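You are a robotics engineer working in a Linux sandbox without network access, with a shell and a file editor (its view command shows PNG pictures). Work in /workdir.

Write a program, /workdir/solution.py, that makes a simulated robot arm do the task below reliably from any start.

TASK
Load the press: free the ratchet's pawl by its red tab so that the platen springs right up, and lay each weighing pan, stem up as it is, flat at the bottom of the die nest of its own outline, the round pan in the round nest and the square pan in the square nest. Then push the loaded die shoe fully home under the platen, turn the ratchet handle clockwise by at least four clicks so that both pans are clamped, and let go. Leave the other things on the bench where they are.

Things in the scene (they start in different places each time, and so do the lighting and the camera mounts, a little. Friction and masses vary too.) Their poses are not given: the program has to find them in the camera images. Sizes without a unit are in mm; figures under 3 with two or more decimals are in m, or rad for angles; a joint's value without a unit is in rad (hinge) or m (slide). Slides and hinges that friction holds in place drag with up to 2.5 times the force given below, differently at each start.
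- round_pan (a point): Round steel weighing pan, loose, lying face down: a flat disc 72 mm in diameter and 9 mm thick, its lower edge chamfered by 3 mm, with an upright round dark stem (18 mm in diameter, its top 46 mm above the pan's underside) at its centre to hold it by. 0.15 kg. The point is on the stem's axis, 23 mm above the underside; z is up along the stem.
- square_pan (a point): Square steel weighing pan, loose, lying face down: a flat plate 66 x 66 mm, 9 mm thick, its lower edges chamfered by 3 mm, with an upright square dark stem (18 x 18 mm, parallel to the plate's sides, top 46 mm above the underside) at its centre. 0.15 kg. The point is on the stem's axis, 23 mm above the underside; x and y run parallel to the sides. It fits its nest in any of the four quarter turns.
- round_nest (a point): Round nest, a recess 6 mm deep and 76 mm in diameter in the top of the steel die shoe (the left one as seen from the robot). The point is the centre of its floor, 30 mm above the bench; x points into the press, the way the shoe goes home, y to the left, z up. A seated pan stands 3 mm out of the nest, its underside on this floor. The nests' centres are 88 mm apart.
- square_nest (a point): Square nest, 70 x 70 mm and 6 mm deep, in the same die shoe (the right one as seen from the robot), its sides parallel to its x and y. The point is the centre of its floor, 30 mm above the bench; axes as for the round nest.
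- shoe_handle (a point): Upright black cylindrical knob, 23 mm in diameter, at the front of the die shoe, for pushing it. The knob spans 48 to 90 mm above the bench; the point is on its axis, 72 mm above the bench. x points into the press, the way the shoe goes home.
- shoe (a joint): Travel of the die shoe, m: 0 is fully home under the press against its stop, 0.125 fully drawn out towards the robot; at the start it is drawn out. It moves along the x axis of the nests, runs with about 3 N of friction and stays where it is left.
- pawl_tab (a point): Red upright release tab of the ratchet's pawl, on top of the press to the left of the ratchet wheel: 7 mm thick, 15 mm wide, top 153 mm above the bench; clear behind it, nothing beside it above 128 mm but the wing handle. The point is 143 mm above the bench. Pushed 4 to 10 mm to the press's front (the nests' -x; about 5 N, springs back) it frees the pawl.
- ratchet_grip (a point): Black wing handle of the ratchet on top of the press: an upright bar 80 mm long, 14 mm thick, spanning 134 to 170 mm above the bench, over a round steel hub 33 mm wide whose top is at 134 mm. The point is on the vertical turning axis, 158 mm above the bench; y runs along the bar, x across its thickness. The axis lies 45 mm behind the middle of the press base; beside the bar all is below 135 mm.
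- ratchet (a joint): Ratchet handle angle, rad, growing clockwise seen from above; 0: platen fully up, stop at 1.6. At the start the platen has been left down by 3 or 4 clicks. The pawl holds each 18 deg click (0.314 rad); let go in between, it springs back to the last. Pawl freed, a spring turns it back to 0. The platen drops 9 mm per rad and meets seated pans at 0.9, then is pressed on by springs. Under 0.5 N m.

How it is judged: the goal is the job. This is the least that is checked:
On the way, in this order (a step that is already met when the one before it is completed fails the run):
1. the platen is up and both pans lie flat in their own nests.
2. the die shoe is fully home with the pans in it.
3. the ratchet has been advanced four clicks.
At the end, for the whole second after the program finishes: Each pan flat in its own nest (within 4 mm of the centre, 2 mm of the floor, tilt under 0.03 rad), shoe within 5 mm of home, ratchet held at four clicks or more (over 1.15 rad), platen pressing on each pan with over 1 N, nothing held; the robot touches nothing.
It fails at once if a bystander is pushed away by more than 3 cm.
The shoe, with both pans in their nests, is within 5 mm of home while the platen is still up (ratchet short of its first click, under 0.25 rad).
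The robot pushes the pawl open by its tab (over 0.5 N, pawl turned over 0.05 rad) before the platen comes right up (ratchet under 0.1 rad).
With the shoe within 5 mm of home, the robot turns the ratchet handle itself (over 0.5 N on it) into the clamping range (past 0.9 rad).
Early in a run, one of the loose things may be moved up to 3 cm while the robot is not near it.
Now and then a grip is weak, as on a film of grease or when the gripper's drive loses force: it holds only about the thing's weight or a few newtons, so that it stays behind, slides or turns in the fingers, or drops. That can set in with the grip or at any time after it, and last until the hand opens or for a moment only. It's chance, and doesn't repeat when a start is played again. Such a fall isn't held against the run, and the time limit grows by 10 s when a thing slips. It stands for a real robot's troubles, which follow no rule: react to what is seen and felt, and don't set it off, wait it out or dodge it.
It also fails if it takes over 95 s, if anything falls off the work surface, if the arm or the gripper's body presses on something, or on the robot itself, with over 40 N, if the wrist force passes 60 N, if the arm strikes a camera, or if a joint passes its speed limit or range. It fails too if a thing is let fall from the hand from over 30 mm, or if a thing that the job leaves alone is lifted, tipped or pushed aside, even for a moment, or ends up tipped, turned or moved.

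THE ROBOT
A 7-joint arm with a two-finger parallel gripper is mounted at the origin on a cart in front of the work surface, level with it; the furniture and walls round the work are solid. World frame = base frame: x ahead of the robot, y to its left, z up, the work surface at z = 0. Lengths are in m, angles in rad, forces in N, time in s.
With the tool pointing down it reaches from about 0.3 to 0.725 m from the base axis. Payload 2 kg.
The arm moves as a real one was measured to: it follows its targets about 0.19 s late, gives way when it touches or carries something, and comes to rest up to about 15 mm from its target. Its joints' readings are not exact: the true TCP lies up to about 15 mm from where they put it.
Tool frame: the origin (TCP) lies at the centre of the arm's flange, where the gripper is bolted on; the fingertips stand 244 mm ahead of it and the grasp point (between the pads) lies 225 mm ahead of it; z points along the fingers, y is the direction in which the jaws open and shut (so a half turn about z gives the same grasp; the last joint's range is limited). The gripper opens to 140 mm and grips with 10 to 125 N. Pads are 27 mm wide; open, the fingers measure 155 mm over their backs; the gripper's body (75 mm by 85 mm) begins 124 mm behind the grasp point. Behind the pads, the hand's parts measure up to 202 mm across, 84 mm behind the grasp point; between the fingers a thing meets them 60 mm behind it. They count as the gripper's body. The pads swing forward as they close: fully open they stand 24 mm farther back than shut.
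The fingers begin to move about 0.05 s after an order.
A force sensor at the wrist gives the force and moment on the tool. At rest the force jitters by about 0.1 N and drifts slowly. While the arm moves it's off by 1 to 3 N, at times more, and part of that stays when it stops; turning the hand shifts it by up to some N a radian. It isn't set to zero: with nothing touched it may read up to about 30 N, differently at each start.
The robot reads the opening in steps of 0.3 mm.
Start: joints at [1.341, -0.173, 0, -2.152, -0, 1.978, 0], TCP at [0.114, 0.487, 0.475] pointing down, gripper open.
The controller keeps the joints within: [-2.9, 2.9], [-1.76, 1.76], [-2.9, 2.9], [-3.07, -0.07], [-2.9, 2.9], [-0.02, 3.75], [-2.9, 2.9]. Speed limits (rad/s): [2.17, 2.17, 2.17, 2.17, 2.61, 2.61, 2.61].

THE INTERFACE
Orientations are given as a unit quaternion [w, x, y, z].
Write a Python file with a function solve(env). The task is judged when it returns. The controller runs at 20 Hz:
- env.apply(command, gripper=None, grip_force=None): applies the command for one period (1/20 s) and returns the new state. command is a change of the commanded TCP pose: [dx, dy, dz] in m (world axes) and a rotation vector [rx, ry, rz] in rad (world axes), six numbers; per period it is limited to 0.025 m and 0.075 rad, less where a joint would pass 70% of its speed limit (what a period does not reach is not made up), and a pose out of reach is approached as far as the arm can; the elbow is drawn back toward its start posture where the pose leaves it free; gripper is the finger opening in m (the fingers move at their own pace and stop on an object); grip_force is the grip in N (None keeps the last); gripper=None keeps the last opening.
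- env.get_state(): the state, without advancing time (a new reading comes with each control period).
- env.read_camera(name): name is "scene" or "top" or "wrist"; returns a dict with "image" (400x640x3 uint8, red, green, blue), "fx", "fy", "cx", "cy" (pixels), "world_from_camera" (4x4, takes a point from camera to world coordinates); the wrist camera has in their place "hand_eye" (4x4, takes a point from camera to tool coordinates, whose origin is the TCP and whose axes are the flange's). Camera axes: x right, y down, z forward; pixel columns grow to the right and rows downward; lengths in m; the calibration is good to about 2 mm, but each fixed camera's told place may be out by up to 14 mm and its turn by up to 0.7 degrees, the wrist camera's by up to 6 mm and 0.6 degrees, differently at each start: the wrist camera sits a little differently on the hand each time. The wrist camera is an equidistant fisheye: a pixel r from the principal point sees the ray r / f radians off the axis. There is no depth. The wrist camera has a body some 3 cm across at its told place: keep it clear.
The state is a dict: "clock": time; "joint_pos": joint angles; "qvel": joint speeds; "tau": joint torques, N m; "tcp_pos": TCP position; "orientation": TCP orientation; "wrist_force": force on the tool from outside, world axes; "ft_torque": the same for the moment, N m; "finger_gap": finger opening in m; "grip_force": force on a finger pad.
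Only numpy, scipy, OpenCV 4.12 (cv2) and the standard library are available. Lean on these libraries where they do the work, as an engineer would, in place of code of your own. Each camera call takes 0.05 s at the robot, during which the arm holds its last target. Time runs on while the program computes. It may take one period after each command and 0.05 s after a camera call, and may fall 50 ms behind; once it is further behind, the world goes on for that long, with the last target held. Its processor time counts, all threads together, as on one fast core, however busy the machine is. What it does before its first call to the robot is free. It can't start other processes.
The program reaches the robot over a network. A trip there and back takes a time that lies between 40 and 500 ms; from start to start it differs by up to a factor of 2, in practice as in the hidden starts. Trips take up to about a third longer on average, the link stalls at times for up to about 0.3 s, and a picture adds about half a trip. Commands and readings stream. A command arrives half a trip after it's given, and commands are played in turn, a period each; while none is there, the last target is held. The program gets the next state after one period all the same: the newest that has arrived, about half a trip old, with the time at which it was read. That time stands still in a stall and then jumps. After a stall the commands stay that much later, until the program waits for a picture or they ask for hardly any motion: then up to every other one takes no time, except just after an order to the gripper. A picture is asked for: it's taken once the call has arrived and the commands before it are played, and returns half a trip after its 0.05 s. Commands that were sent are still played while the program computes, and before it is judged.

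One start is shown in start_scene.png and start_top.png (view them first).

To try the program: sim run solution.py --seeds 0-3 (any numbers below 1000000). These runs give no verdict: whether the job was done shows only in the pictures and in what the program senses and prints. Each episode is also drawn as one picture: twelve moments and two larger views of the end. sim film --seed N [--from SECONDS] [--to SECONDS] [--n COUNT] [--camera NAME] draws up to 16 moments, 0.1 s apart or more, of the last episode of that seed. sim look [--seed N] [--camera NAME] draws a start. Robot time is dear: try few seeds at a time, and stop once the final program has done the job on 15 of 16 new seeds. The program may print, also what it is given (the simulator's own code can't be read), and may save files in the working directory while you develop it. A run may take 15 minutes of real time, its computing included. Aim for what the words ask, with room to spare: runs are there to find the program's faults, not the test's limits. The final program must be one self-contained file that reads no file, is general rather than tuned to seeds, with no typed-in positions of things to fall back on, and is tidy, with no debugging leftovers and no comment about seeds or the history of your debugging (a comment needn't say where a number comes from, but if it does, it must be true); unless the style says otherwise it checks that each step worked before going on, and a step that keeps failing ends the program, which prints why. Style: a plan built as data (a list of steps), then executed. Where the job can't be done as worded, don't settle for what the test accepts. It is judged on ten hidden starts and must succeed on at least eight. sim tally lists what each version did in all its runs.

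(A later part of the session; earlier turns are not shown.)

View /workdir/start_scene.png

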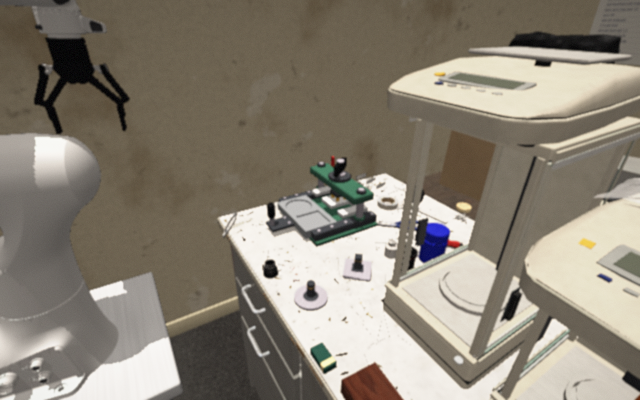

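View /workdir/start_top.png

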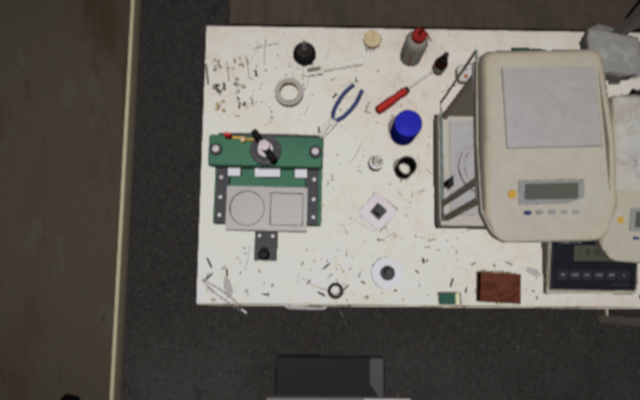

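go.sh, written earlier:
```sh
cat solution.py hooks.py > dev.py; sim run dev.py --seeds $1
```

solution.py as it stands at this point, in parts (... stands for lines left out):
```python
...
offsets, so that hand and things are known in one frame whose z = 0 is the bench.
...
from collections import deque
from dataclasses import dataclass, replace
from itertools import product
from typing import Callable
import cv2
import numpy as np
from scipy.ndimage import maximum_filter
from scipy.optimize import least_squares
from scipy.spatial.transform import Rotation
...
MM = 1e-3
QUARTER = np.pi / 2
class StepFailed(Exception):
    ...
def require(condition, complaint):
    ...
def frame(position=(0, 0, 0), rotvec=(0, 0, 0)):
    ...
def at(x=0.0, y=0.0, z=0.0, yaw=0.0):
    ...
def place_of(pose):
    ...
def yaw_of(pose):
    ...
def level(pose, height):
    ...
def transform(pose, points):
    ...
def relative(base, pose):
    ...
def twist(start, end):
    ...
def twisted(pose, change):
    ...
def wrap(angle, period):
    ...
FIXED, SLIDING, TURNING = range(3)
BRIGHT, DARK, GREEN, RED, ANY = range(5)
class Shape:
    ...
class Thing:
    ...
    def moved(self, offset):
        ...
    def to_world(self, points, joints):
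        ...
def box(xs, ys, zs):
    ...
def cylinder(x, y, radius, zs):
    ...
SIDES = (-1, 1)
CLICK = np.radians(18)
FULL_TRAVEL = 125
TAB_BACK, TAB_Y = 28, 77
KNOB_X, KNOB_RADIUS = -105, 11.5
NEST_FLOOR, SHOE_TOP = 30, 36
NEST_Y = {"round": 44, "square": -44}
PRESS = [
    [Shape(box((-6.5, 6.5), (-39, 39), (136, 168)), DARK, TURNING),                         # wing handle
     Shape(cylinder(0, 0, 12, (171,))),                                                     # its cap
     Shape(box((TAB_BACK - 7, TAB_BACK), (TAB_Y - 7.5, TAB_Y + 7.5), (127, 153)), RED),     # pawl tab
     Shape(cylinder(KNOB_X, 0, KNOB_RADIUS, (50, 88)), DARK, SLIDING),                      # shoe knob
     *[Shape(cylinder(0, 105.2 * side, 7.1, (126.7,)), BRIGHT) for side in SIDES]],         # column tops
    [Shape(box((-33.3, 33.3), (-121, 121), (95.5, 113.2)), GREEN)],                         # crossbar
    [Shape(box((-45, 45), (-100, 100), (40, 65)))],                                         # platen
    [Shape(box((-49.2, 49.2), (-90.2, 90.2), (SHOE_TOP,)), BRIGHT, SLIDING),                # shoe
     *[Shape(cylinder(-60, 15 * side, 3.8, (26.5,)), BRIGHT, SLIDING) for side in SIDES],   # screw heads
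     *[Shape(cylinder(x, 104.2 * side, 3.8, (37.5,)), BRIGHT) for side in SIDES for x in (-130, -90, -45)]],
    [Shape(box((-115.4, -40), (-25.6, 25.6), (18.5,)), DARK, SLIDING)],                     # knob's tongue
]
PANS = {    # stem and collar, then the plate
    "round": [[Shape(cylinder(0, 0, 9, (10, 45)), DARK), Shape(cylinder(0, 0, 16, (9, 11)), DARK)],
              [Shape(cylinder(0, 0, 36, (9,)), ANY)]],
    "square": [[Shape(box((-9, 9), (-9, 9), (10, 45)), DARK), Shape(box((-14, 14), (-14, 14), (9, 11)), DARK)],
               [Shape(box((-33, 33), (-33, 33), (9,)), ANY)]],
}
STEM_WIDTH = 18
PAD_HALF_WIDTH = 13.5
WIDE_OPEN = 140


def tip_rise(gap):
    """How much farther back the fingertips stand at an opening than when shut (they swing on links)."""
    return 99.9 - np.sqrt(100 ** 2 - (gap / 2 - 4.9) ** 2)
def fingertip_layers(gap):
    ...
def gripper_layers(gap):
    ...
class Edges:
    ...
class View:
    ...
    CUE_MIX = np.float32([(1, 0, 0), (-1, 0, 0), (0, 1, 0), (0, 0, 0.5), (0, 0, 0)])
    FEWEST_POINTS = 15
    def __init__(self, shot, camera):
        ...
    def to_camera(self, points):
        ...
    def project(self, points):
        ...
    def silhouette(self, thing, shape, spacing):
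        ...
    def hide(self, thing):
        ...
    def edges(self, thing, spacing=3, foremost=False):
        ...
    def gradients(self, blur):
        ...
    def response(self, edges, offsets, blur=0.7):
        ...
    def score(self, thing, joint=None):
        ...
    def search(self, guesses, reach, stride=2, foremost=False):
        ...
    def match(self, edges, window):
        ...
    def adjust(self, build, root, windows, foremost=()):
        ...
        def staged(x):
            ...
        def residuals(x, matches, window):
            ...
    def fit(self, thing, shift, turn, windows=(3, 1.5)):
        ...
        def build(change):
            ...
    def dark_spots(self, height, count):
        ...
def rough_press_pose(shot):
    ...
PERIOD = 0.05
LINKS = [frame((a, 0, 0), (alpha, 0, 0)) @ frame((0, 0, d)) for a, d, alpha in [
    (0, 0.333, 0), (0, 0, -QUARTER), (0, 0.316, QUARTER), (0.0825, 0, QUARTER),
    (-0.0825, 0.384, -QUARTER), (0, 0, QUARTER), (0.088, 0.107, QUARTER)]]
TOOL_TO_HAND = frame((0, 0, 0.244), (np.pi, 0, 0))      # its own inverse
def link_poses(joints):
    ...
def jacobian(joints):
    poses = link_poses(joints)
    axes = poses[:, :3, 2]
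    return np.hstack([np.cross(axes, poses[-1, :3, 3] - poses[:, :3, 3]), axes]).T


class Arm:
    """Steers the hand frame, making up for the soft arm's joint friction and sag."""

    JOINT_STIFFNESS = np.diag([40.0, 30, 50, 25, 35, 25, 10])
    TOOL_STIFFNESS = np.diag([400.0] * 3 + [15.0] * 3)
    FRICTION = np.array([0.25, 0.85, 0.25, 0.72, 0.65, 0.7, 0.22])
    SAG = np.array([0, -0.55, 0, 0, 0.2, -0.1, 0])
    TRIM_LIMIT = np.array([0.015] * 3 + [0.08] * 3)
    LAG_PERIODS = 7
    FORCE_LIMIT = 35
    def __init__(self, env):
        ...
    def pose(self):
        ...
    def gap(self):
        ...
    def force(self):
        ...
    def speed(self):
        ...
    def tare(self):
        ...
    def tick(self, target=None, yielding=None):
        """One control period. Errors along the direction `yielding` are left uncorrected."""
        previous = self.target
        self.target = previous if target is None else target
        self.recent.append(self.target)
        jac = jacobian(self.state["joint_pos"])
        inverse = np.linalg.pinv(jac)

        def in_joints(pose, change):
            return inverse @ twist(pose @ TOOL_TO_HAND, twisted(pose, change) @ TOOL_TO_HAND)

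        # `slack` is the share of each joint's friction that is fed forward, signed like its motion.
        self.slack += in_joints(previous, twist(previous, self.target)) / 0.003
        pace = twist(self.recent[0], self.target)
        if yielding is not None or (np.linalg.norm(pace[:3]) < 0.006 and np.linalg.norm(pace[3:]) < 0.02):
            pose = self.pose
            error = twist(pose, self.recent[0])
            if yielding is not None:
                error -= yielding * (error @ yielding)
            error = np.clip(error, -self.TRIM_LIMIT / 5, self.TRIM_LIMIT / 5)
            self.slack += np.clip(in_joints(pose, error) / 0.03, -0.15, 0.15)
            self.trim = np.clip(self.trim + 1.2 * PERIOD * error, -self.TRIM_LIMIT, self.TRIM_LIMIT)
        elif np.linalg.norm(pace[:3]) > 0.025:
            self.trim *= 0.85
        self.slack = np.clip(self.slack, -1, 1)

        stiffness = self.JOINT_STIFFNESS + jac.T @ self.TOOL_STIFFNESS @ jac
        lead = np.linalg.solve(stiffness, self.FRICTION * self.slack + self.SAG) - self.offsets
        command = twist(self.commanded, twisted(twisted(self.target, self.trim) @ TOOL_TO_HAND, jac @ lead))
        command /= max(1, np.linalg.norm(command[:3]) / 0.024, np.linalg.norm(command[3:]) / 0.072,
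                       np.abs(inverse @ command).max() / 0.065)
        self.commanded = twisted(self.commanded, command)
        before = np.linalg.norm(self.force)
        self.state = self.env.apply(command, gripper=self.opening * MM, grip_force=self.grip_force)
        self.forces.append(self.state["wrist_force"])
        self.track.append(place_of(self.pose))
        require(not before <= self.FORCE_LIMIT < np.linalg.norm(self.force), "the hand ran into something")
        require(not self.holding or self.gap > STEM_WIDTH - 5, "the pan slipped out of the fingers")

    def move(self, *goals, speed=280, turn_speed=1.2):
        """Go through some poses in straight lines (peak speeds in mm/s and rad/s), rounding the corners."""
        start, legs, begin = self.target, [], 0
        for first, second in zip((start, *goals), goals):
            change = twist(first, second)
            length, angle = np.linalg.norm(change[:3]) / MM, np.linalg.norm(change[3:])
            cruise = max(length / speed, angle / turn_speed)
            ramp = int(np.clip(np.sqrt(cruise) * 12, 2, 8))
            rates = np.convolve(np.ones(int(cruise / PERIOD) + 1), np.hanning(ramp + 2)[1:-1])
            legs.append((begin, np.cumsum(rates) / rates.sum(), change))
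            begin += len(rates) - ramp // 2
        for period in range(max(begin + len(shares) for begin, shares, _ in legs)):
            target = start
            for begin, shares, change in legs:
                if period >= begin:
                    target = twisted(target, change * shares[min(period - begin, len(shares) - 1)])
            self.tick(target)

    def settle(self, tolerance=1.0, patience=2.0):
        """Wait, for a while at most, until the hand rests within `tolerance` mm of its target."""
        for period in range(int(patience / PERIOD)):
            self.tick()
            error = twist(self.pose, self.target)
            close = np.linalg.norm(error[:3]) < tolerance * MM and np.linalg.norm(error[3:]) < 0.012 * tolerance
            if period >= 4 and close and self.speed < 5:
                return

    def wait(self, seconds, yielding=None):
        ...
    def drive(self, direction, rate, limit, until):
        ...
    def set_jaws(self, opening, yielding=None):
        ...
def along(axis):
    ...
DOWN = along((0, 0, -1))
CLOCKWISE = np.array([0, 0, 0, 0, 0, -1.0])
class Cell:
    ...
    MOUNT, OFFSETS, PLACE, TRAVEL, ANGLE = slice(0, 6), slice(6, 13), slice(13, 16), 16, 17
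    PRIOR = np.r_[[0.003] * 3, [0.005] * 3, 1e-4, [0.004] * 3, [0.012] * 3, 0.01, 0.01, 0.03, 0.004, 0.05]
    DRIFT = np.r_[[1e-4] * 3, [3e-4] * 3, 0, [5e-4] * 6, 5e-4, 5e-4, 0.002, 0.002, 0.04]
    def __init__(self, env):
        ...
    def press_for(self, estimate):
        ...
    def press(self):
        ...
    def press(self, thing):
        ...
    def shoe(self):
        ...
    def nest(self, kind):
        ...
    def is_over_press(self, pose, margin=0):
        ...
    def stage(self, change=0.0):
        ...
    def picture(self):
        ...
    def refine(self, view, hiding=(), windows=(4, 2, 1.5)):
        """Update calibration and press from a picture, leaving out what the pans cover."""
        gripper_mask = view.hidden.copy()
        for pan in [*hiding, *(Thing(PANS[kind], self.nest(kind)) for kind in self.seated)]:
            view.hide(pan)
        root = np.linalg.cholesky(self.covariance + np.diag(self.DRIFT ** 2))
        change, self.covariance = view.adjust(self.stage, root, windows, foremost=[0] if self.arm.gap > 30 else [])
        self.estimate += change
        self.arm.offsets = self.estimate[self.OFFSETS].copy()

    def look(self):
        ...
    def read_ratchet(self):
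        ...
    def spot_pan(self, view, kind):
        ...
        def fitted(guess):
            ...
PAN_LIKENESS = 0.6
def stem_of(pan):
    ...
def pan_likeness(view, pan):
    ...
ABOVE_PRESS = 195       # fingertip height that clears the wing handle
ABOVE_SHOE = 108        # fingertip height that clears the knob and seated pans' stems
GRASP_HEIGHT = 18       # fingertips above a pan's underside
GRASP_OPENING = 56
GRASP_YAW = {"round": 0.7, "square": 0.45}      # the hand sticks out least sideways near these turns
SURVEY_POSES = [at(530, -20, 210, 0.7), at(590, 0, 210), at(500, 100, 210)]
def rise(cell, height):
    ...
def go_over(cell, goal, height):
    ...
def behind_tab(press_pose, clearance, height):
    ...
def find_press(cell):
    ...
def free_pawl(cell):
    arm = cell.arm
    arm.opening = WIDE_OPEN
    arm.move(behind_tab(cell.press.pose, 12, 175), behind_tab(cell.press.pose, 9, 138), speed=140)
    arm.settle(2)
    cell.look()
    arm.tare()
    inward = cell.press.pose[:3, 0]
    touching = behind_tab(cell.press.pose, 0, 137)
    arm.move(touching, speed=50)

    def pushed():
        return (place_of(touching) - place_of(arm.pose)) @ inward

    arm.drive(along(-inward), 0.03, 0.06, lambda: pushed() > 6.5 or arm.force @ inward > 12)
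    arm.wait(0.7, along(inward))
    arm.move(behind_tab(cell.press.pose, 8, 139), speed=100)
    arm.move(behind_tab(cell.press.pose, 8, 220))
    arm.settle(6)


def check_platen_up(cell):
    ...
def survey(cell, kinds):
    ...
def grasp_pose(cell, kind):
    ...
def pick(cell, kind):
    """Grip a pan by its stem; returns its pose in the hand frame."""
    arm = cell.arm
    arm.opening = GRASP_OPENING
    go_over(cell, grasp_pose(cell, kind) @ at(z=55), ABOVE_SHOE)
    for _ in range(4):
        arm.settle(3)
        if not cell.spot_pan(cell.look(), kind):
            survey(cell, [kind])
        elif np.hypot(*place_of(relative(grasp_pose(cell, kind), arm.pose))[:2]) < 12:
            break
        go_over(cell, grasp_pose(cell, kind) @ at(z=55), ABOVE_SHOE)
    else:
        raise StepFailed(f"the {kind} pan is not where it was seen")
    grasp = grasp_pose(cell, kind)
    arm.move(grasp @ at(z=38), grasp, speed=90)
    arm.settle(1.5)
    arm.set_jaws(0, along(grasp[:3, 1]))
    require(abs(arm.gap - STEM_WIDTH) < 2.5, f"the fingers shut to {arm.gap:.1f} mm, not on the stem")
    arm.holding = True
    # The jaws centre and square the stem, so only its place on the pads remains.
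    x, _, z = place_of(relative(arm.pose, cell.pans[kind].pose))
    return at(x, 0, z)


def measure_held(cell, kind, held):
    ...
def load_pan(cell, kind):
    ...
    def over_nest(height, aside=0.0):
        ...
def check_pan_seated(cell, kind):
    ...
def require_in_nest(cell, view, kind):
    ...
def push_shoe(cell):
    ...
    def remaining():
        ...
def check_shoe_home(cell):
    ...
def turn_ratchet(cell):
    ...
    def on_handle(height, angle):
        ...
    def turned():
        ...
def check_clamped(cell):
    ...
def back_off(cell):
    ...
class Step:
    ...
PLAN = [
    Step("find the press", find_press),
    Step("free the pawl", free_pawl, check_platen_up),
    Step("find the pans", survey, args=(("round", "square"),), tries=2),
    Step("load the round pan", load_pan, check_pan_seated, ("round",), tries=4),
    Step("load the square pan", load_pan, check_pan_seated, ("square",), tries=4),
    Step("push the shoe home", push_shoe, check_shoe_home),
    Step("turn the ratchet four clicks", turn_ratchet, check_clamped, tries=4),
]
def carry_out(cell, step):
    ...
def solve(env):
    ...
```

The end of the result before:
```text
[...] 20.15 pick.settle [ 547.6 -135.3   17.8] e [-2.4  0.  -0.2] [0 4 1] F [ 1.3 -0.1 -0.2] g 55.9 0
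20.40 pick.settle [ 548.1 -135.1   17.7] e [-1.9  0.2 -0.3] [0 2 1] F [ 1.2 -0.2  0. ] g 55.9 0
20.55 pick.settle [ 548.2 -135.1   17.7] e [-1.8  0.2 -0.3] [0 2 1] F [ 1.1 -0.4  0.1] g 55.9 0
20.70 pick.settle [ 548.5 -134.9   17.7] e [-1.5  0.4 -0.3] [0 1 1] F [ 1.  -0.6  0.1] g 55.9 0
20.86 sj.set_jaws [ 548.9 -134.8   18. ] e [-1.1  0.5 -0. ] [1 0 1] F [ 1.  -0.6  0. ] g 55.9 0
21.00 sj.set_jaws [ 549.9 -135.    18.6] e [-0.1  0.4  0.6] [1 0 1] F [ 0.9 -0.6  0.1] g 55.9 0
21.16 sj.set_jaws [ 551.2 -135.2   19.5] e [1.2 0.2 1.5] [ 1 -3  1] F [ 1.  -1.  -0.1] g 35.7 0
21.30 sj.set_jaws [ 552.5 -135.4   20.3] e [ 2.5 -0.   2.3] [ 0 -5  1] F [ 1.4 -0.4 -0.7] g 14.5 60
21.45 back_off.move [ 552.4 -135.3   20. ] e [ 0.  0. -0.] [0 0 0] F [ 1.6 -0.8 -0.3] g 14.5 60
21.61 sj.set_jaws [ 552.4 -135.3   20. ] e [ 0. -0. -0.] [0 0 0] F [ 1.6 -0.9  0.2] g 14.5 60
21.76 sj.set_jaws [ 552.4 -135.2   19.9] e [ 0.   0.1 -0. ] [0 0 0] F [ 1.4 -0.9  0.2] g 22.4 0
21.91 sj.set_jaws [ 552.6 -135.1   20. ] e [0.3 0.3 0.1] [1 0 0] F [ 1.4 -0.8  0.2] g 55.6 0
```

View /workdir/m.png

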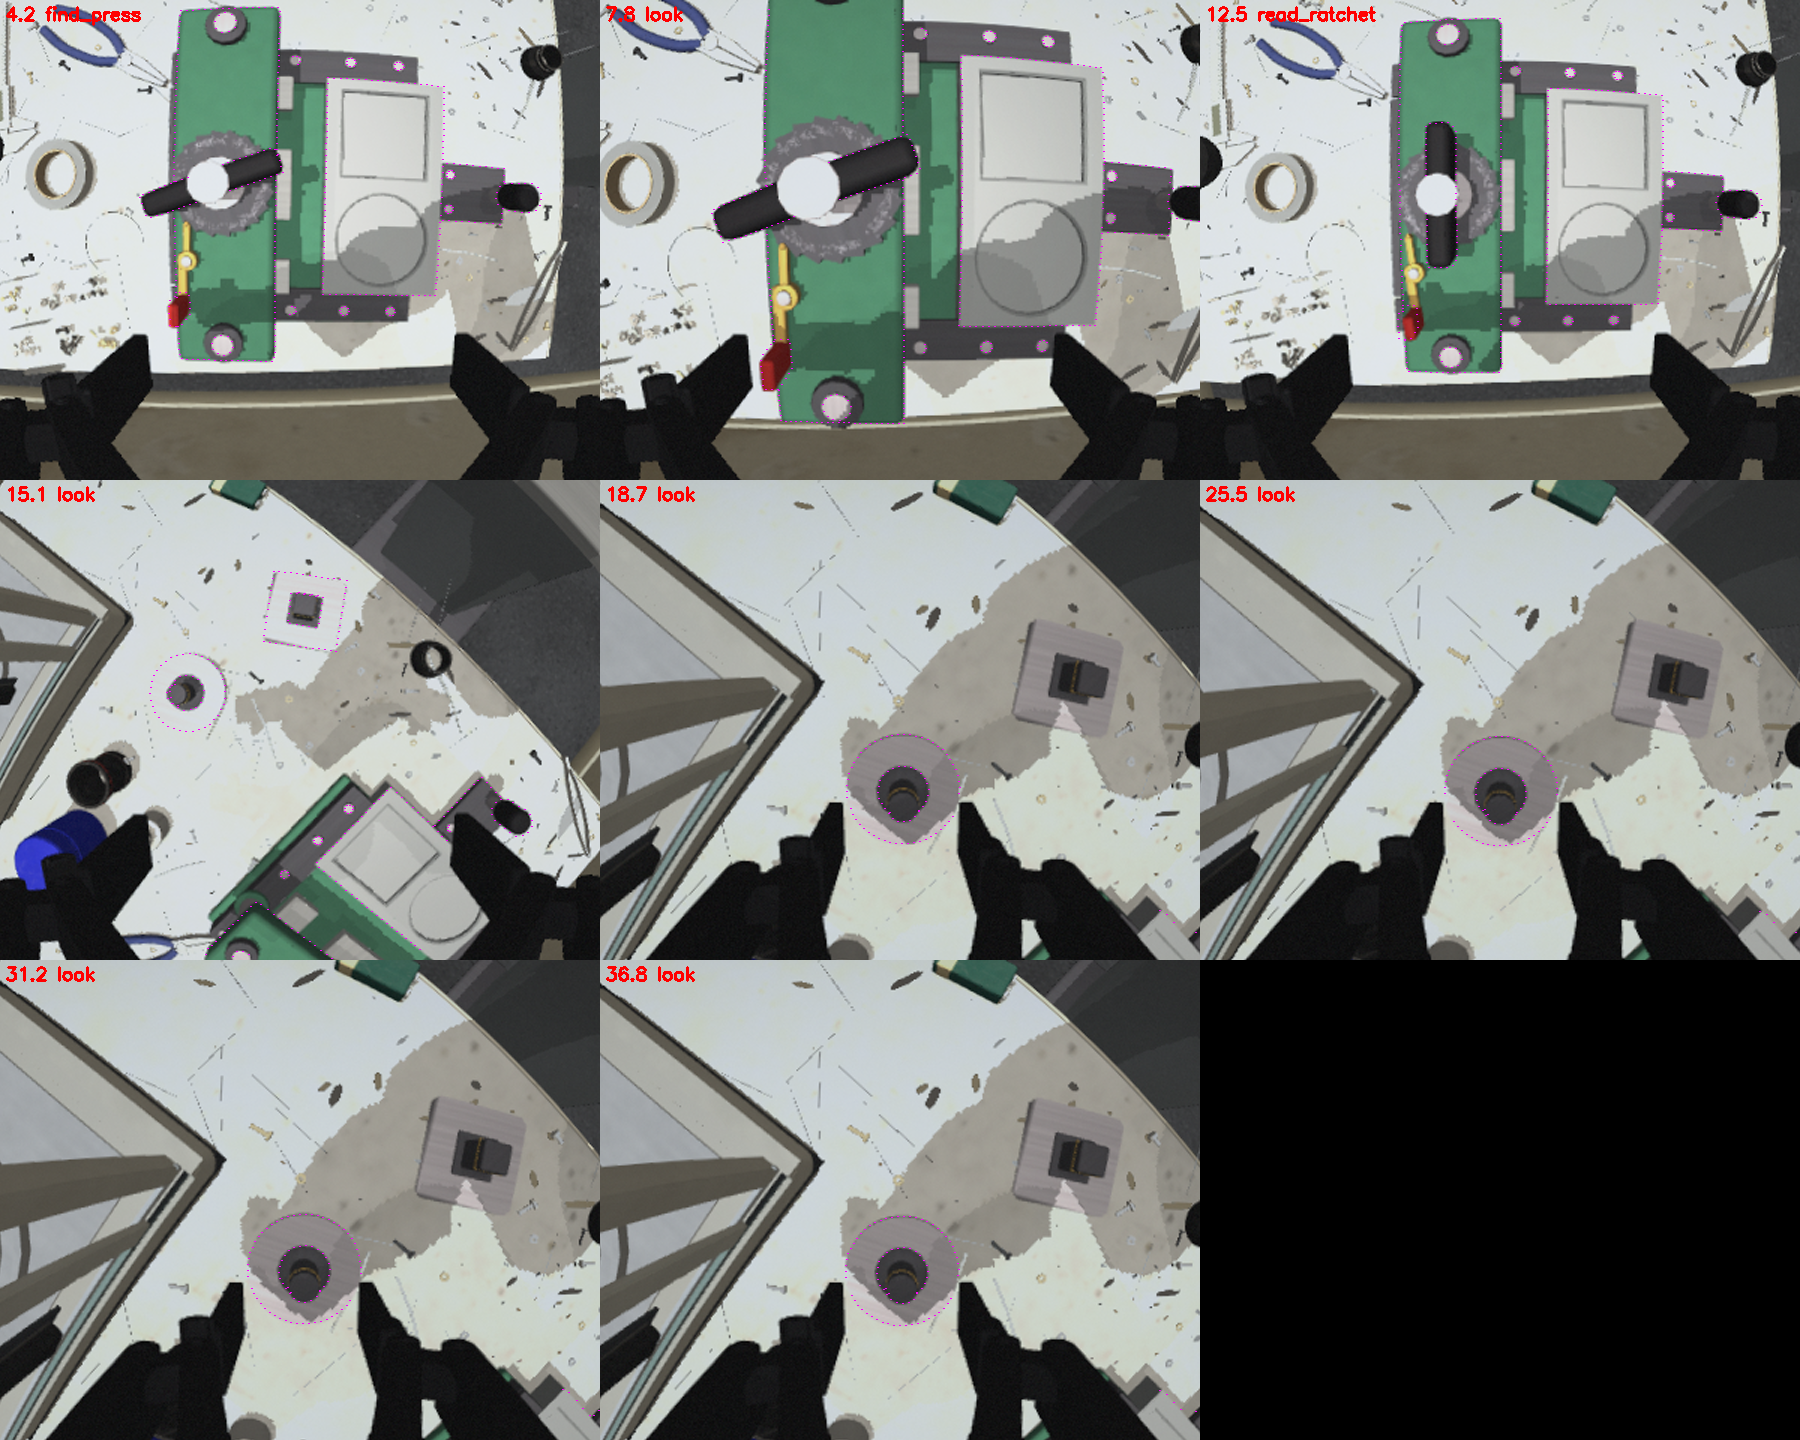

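```bash
cd /workdir; export OMP_NUM_THREADS=1 OPENBLAS_NUM_THREADS=1; cat > arm_model.py <<'E'
from solution import *
import pickle
mass=[4.97,.647,3.23,3.59,1.23,1.67,.735]
com=np.array([(.004,.002,-.048),(-.003,-.029,.003),(.028,.039,-.067),(-.053,.104,.027),(-.012,.041,-.038),(.06,-.014,-.011),(.011,-.004,-.045)])
In=[.01,.02,.03,.025,.025,.004,.008]
Kq=np.array([40,30,50,25,35,25,10.]);Kx=np.diag([400.]*3+[15]*3);Kxd=np.diag([37.]*3+[2]*3)
Q0=np.array([1.341,-.173,0,-2.152,0,1.978,0])
P0=np.r_[[.3,.95,.3,.82,.75,.8,.3],[0,-.55,0,0,.2,-.1,0],[4,6,5,5,3,2,1],.07,.1,1,.02,.002,1]
class Env:
    def __init__(s,P,q=Q0,ext=None):
        s.P=P;s.q=q.copy();s.qd=q.copy();s.v=np.zeros(7);s.t=0;s.h=[q.copy()]*9;s.ext=ext;s.F=np.zeros(3);s.z=np.zeros(7)
    def get_state(s): return dict(clock=s.t,joint_pos=s.q.copy(),qvel=s.v.copy(),wrist_force=s.F.copy(),finger_gap=.14)
    def apply(s,c,**k):
        P=s.P
        if k.get('hold') is None:
            T=twisted(link_poses(s.qd)[-1],np.array(c));J=jacobian(s.qd);I=np.linalg.pinv(J)
            s.qd=s.qd+(np.eye(7)-I@J)@(Q0-s.qd)*P[24]
            for _ in range(3): s.qd=s.qd+I@twist(link_poses(s.qd)[-1],T)
        s.h=s.h[1:]+[s.qd];L=link_poses(s.q);ax=L[:,:3,2];o=L[:,:3,3];M=np.eye(7)*P[22]
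        for i in range(8):
            j=min(i,6);c_=transform(L[j],com[i] if i<7 else np.array([0,0,.08]));A=np.zeros((7,3));A[:j+1]=ax[:j+1];B=np.cross(A,c_-o)
            M+=P[23]*((mass+[1.2])[i]*B@B.T+(In+[.003])[i]*A@A.T)
        J=jacobian(s.q);K=np.diag(Kq)+J.T@Kx@J;D=np.diag(P[14:21])+P[26]*J.T@Kxd@J;n=12;dt=.05/n
        W=np.linalg.inv(M+dt*D);tip=(L[-1]@TOOL_TO_HAND)[:3,3];Jt=np.cross(ax,tip-o);q0=s.q.copy()
        for i in range(n):
            u=7+(i+1)/n-P[21]/.05;a=min(int(u),7);qd=s.h[a]+(u-a)*(s.h[a+1]-s.h[a])
            if s.ext:s.F=s.ext(tip+(s.q-q0)@Jt)
            r=M@s.v+dt*(K@(qd-s.q)-P[7:14]+Jt@s.F)
            for _ in range(6):
                s.z=np.clip(s.z+.6*(W@(r-s.z))/np.diag(W),-dt*P[:7],dt*P[:7])
            s.v=W@(r-s.z);s.q=s.q+dt*s.v
        s.t+=.05;return s.get_state()
def data():
    f,sh,l=pickle.load(open('d/p1_1.pkl','rb'))
    A=[(frame(p,Rotation.from_quat(Q).as_rotvec()),s) for p,Q,s in l]
    L,S=pickle.load(open('d/r2343337.pkl','rb'));B=[];prev=L[0][0]
    for st,tg,p,f,tr,sl,w in L[:480]:
        off=([np.zeros(7)]+[s['est'][6:13] for s in S if s['t']<st['clock']])[-1];J=jacobian(prev['joint_pos']);prev=st
        lead=np.linalg.solve(np.diag(Kq)+J.T@Kx@J,np.array([0.25,0.85,0.25,0.72,0.65,0.7,0.22])*sl+[0,-.55,0,0,.2,-.1,0])-off
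        B.append((twisted(twisted(tg,tr)@TOOL_TO_HAND,J@lead),st))
    return A,B
def res(P):
    r=[]
    for d in DATA:
        e=Env(P);C=link_poses(d[0][1]['joint_pos'])[-1];t=d[0][1]['clock']-.05
        for T,s in d:
            while s['clock']-t>.11: e.apply(0,hold=1);t+=.05
            t+=.05;t+=.3*(s['clock']-t)
            o=e.apply(twist(C,T));C=T
            w=1/(1+np.linalg.norm(jacobian(s['joint_pos'])@s['qvel'])/.03)
            r.append(twist(link_poses(o['joint_pos'])[-1]@TOOL_TO_HAND,link_poses(s['joint_pos'])[-1]@TOOL_TO_HAND)*[1e3,1e3,1e3,250,250,250]*w)
    return np.r_[np.ravel(r),(P-P0)/SC]
SC=np.r_[[.1]*14,[.5]*7,.02,.05,.1,.01,.001,.2]
if __name__=='__main__':
    from multiprocessing import Pool
    np.set_printoptions(precision=3,suppress=True);DATA=data();pool=Pool(4)
    def jac(P):
        R=pool.map(res,[P]+[P+.1*d for d in np.diag(SC)]);return ((np.array(R[1:])-R[0])/(.1*SC[:,None])).T
    print(res(P0).std())
    S=least_squares(res,P0,jac,x_scale=SC,max_nfev=10,loss='soft_l1');print(S.x,S.fun.std());np.save('d/P.npy',S.x)
E
time python3 arm_model.py
```

```text
1.4399883260267854
[ 0.156  0.956  0.404  0.751  0.682  0.741  0.216  0.156 -0.116 -0.628
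 -0.234  0.004 -0.275  0.077  6.111  5.83   4.615  4.541  3.418  2.195
  1.568  0.166  0.047  0.983  0.006  0.002  1.102] 1.0638811580981569

real	4m9.501s
user	12m45.847s
sys	0m0.312s
```

```bash
cd /workdir; export OMP_NUM_THREADS=1 OPENBLAS_NUM_THREADS=1; cat > tune.py <<'E'
import arm_model as am, numpy as np, itertools, types, sys
from multiprocessing import Pool
src=open('solution.py').read()
P1=np.load('d/P.npy');P2=am.P0.copy();P2[21]=.15;P2[22]=.05;P2[24]=.006
def ev(p):
    ks,ki,ff,gate,lag,ramp=p
    s=src.replace('np.clip(in_joints(pose, error) / 0.03, -0.15, 0.15)',f'np.clip(in_joints(pose, error) / {ks}, -0.15, 0.15)*(np.abs(self.state["qvel"])<{gate})').replace('1.2 * PERIOD * error',f'{ki} * PERIOD * error').replace('self.FRICTION * self.slack',f'{ff}*self.FRICTION * self.slack').replace('LAG_PERIODS = 7',f'LAG_PERIODS = {lag}').replace('np.sqrt(cruise) * 12, 2, 8',f'np.sqrt(cruise) * {1.5*ramp}, 2, {ramp}')
    m=types.ModuleType('m');sys.modules['m']=m;exec(s,m.__dict__);at=m.at;E=[]
    for P in (P1,P2):
        a=m.Arm(am.Env(P))
        for g,v in((at(620,210,200,1.57),280),(at(630,215,114,1.57),140),(at(550,-130,73,.7),280),(at(552,-132,18,.7),90),(at(550,180,82),220),(at(552,179,59),60),(at(420,-100,73,.2),280),(at(418,-99,18,.2),90),(at(550,95,82),220),(at(548,96,59),60)):
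            a.move(g,speed=v);e=[]
            for i in range(40):a.tick();e.append(np.linalg.norm(m.twist(g,a.pose)[:3])*1e3)
            E.append(e)
    E=np.sqrt((np.array(E)**2).mean(0));return E[8:].mean(),p,E[[8,12,16,22,30,39]].round(1)
G=[(.03,1.2,1,9,7,8)]+list(itertools.product((.03,.08,9),(.4,.8),(.8,1),(.005,),(7,10),(8,12)))
R=Pool(4).map(ev,G);print(R[0])
for r in sorted(R)[:14]:print(r)
E
time python3 tune.py
```

```text
(np.float64(1.877894096127307), (0.03, 1.2, 1, 9, 7, 8), array([2.8, 2.6, 2.3, 1.8, 1.4, 1.4]))
(np.float64(1.56565163135783), (0.03, 0.8, 1, 0.005, 10, 12), array([2.5, 2.4, 2.1, 1.4, 1.1, 0.9]))
(np.float64(1.590804103283316), (0.03, 0.8, 0.8, 0.005, 7, 12), array([2.3, 2.2, 2. , 1.6, 1.3, 1. ]))
(np.float64(1.5918848969554935), (0.03, 0.8, 1, 0.005, 7, 12), array([2.4, 2.3, 2. , 1.5, 1.2, 1. ]))
(np.float64(1.5959611142991306), (0.03, 0.8, 0.8, 0.005, 10, 12), array([2.5, 2.3, 2. , 1.6, 1.2, 0.9]))
(np.float64(1.6000095339267493), (0.03, 0.4, 1, 0.005, 7, 12), array([2.4, 2.3, 2. , 1.5, 1.2, 1. ]))
(np.float64(1.6623341940042997), (0.03, 0.4, 1, 0.005, 10, 12), array([2.5, 2.4, 2.2, 1.6, 1.2, 1. ]))
(np.float64(1.768420490612705), (0.03, 0.8, 0.8, 0.005, 7, 8), array([2.9, 2.5, 2.3, 1.9, 1.3, 1. ]))
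(np.float64(1.7826131510342018), (0.03, 0.8, 0.8, 0.005, 10, 8), array([3. , 2.6, 2.3, 1.8, 1.3, 0.9]))
(np.float64(1.7888248072064714), (0.03, 0.4, 0.8, 0.005, 7, 12), array([2.3, 2.2, 2.1, 1.8, 1.6, 1.3]))
(np.float64(1.8186030262827313), (0.08, 0.8, 0.8, 0.005, 10, 12), array([2.5, 2.3, 2.2, 1.9, 1.5, 1.1]))
(np.float64(1.8282353913016656), (0.08, 0.8, 1, 0.005, 10, 12), array([2.5, 2.5, 2.3, 1.9, 1.5, 1. ]))
(np.float64(1.8424951223932222), (0.03, 0.8, 1, 0.005, 10, 8), array([3.1, 2.8, 2.6, 1.7, 1.2, 1. ]))
(np.float64(1.8524368943181224), (0.08, 0.8, 0.8, 0.005, 7, 12), array([2.4, 2.3, 2.2, 2. , 1.5, 1.2]))
(np.float64(1.8561794950144486), (0.03, 0.4, 1, 0.005, 7, 8), array([3. , 2.7, 2.5, 1.8, 1.2, 1. ]))

real	1m35.048s
user	6m2.757s
sys	0m0.298s
```

```bash
cd /workdir; cat > ed.py <<'E'
def ed(*pairs):
    s=open('solution.py').read()
    for a,b in pairs:
        assert s.count(a)==1,(s.count(a),a)
        s=s.replace(a,b)
    open('solution.py','w').write(s)
E
python3 - <<'E'
from ed import ed
ed(("self.slack += np.clip(in_joints(pose, error) / 0.03, -0.15, 0.15)","stuck = np.abs(self.state[\"qvel\"]) < 0.005\n            self.slack += stuck * np.clip(in_joints(pose, error) / 0.04, -0.12, 0.12)"),
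("1.2 * PERIOD * error","0.7 * PERIOD * error"),
("[0.25, 0.85, 0.25, 0.72, 0.65, 0.7, 0.22]","[0.2, 0.75, 0.22, 0.62, 0.56, 0.62, 0.19]"),
("[0, -0.55, 0, 0, 0.2, -0.1, 0]","[0, -0.4, 0, -0.1, 0.15, -0.15, 0.05]"),
("np.sqrt(cruise) * 12, 2, 8","np.sqrt(cruise) * 18, 2, 12"),
('''its target."""
        for period''','''its target in plan."""
        for period'''),
("close = np.linalg.norm(error[:3]) < tolerance * MM and np.linalg.norm(error[3:]) < 0.012 * tolerance",
 "close = np.linalg.norm(error / (MM, MM, 4 * MM, 0.02, 0.02, 0.02)) < tolerance"),
("self.gap > STEM_WIDTH - 5","self.gap > STEM_GAPS[0]"),
("STEM_WIDTH = 18\n","STEM_GAPS = (11, 20)     # readings on an 18 mm stem, as the pads give under the grip\n"),
("abs(arm.gap - STEM_WIDTH) < 2.5","STEM_GAPS[0] < arm.gap < STEM_GAPS[1]"),
("    arm.move(touching, speed=50)\n","    arm.move(behind_tab(cell.press.pose, -8, 137), speed=50)\n"),
('''    arm.drive(along(-inward), 0.03, 0.06, lambda: pushed() > 6.5 or arm.force @ inward > 12)
    arm.wait(0.7, along(inward))
''','''    # The pawl lets go suddenly, so creep up to that point, then hold the tab well over.
    arm.drive(along(-inward), 0.01, 0.04, lambda: pushed() > 3 or arm.force @ inward > 12)
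    for _ in range(20):
        correction = 1.5 * PERIOD * (7 - pushed()) * MM
        arm.tick(twisted(arm.target, along(-inward) * correction), yielding=along(inward))
'''),
("        gripper_mask = view.hidden.copy()\n",""),
("        self.estimate += change\n","        view.hidden = gripper_only\n        self.estimate += change\n"),
("        for pan in [*hiding,","        gripper_only = view.hidden.copy()\n        for pan in [*hiding,"),
)
E
sh go.sh 6
```

```text
seed 6: ran (65.68 s, 2.13 s of it while the program computed)
  peaks (forces smoothed over 0.04 s; joint_speed as a share of its limit): {'wrist_N': 23.59, 'joint_speed': 0.51}
  printed:
      4.3 s  find the press: done
     11.9 s  free the pawl: done
     14.8 s  find the pans: done
       held [ -0.9   0.  -18.3] [ -0.4   0.  -18.2] [-0.  -0.8  0. ] gap 14.9 grip 60
       release [ 1.3  0.2 -0.3] [-0.1 -0.2 -0.1] [-1.8 -0.5  6.7]
       seated round [ 1. -0.] 0.0 deg score 1.00
     29.8 s  load the round pan: done
       held [  0.    0.  -17.6] [  0.6  -0.1 -17. ] [ 0.  -0.8 -0.1] gap 15.5 grip 62
       release [ 1.2 -0.5  1.2] [-0.1 -0.2 -0. ] [-1.6 -0.5  6.9]
       seated square [ 1.7 -0.2] 0.1 deg score 1.00
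     45.3 s  load the square pan: done
     55.5 s  push the shoe home: done
     64.1 s  turn the ratchet four clicks: done
    The press is loaded and clamped.
    d/r1555745.pkl
seed 6 drawn, picture: /workdir/pics/film_5_6.png
1 run
```

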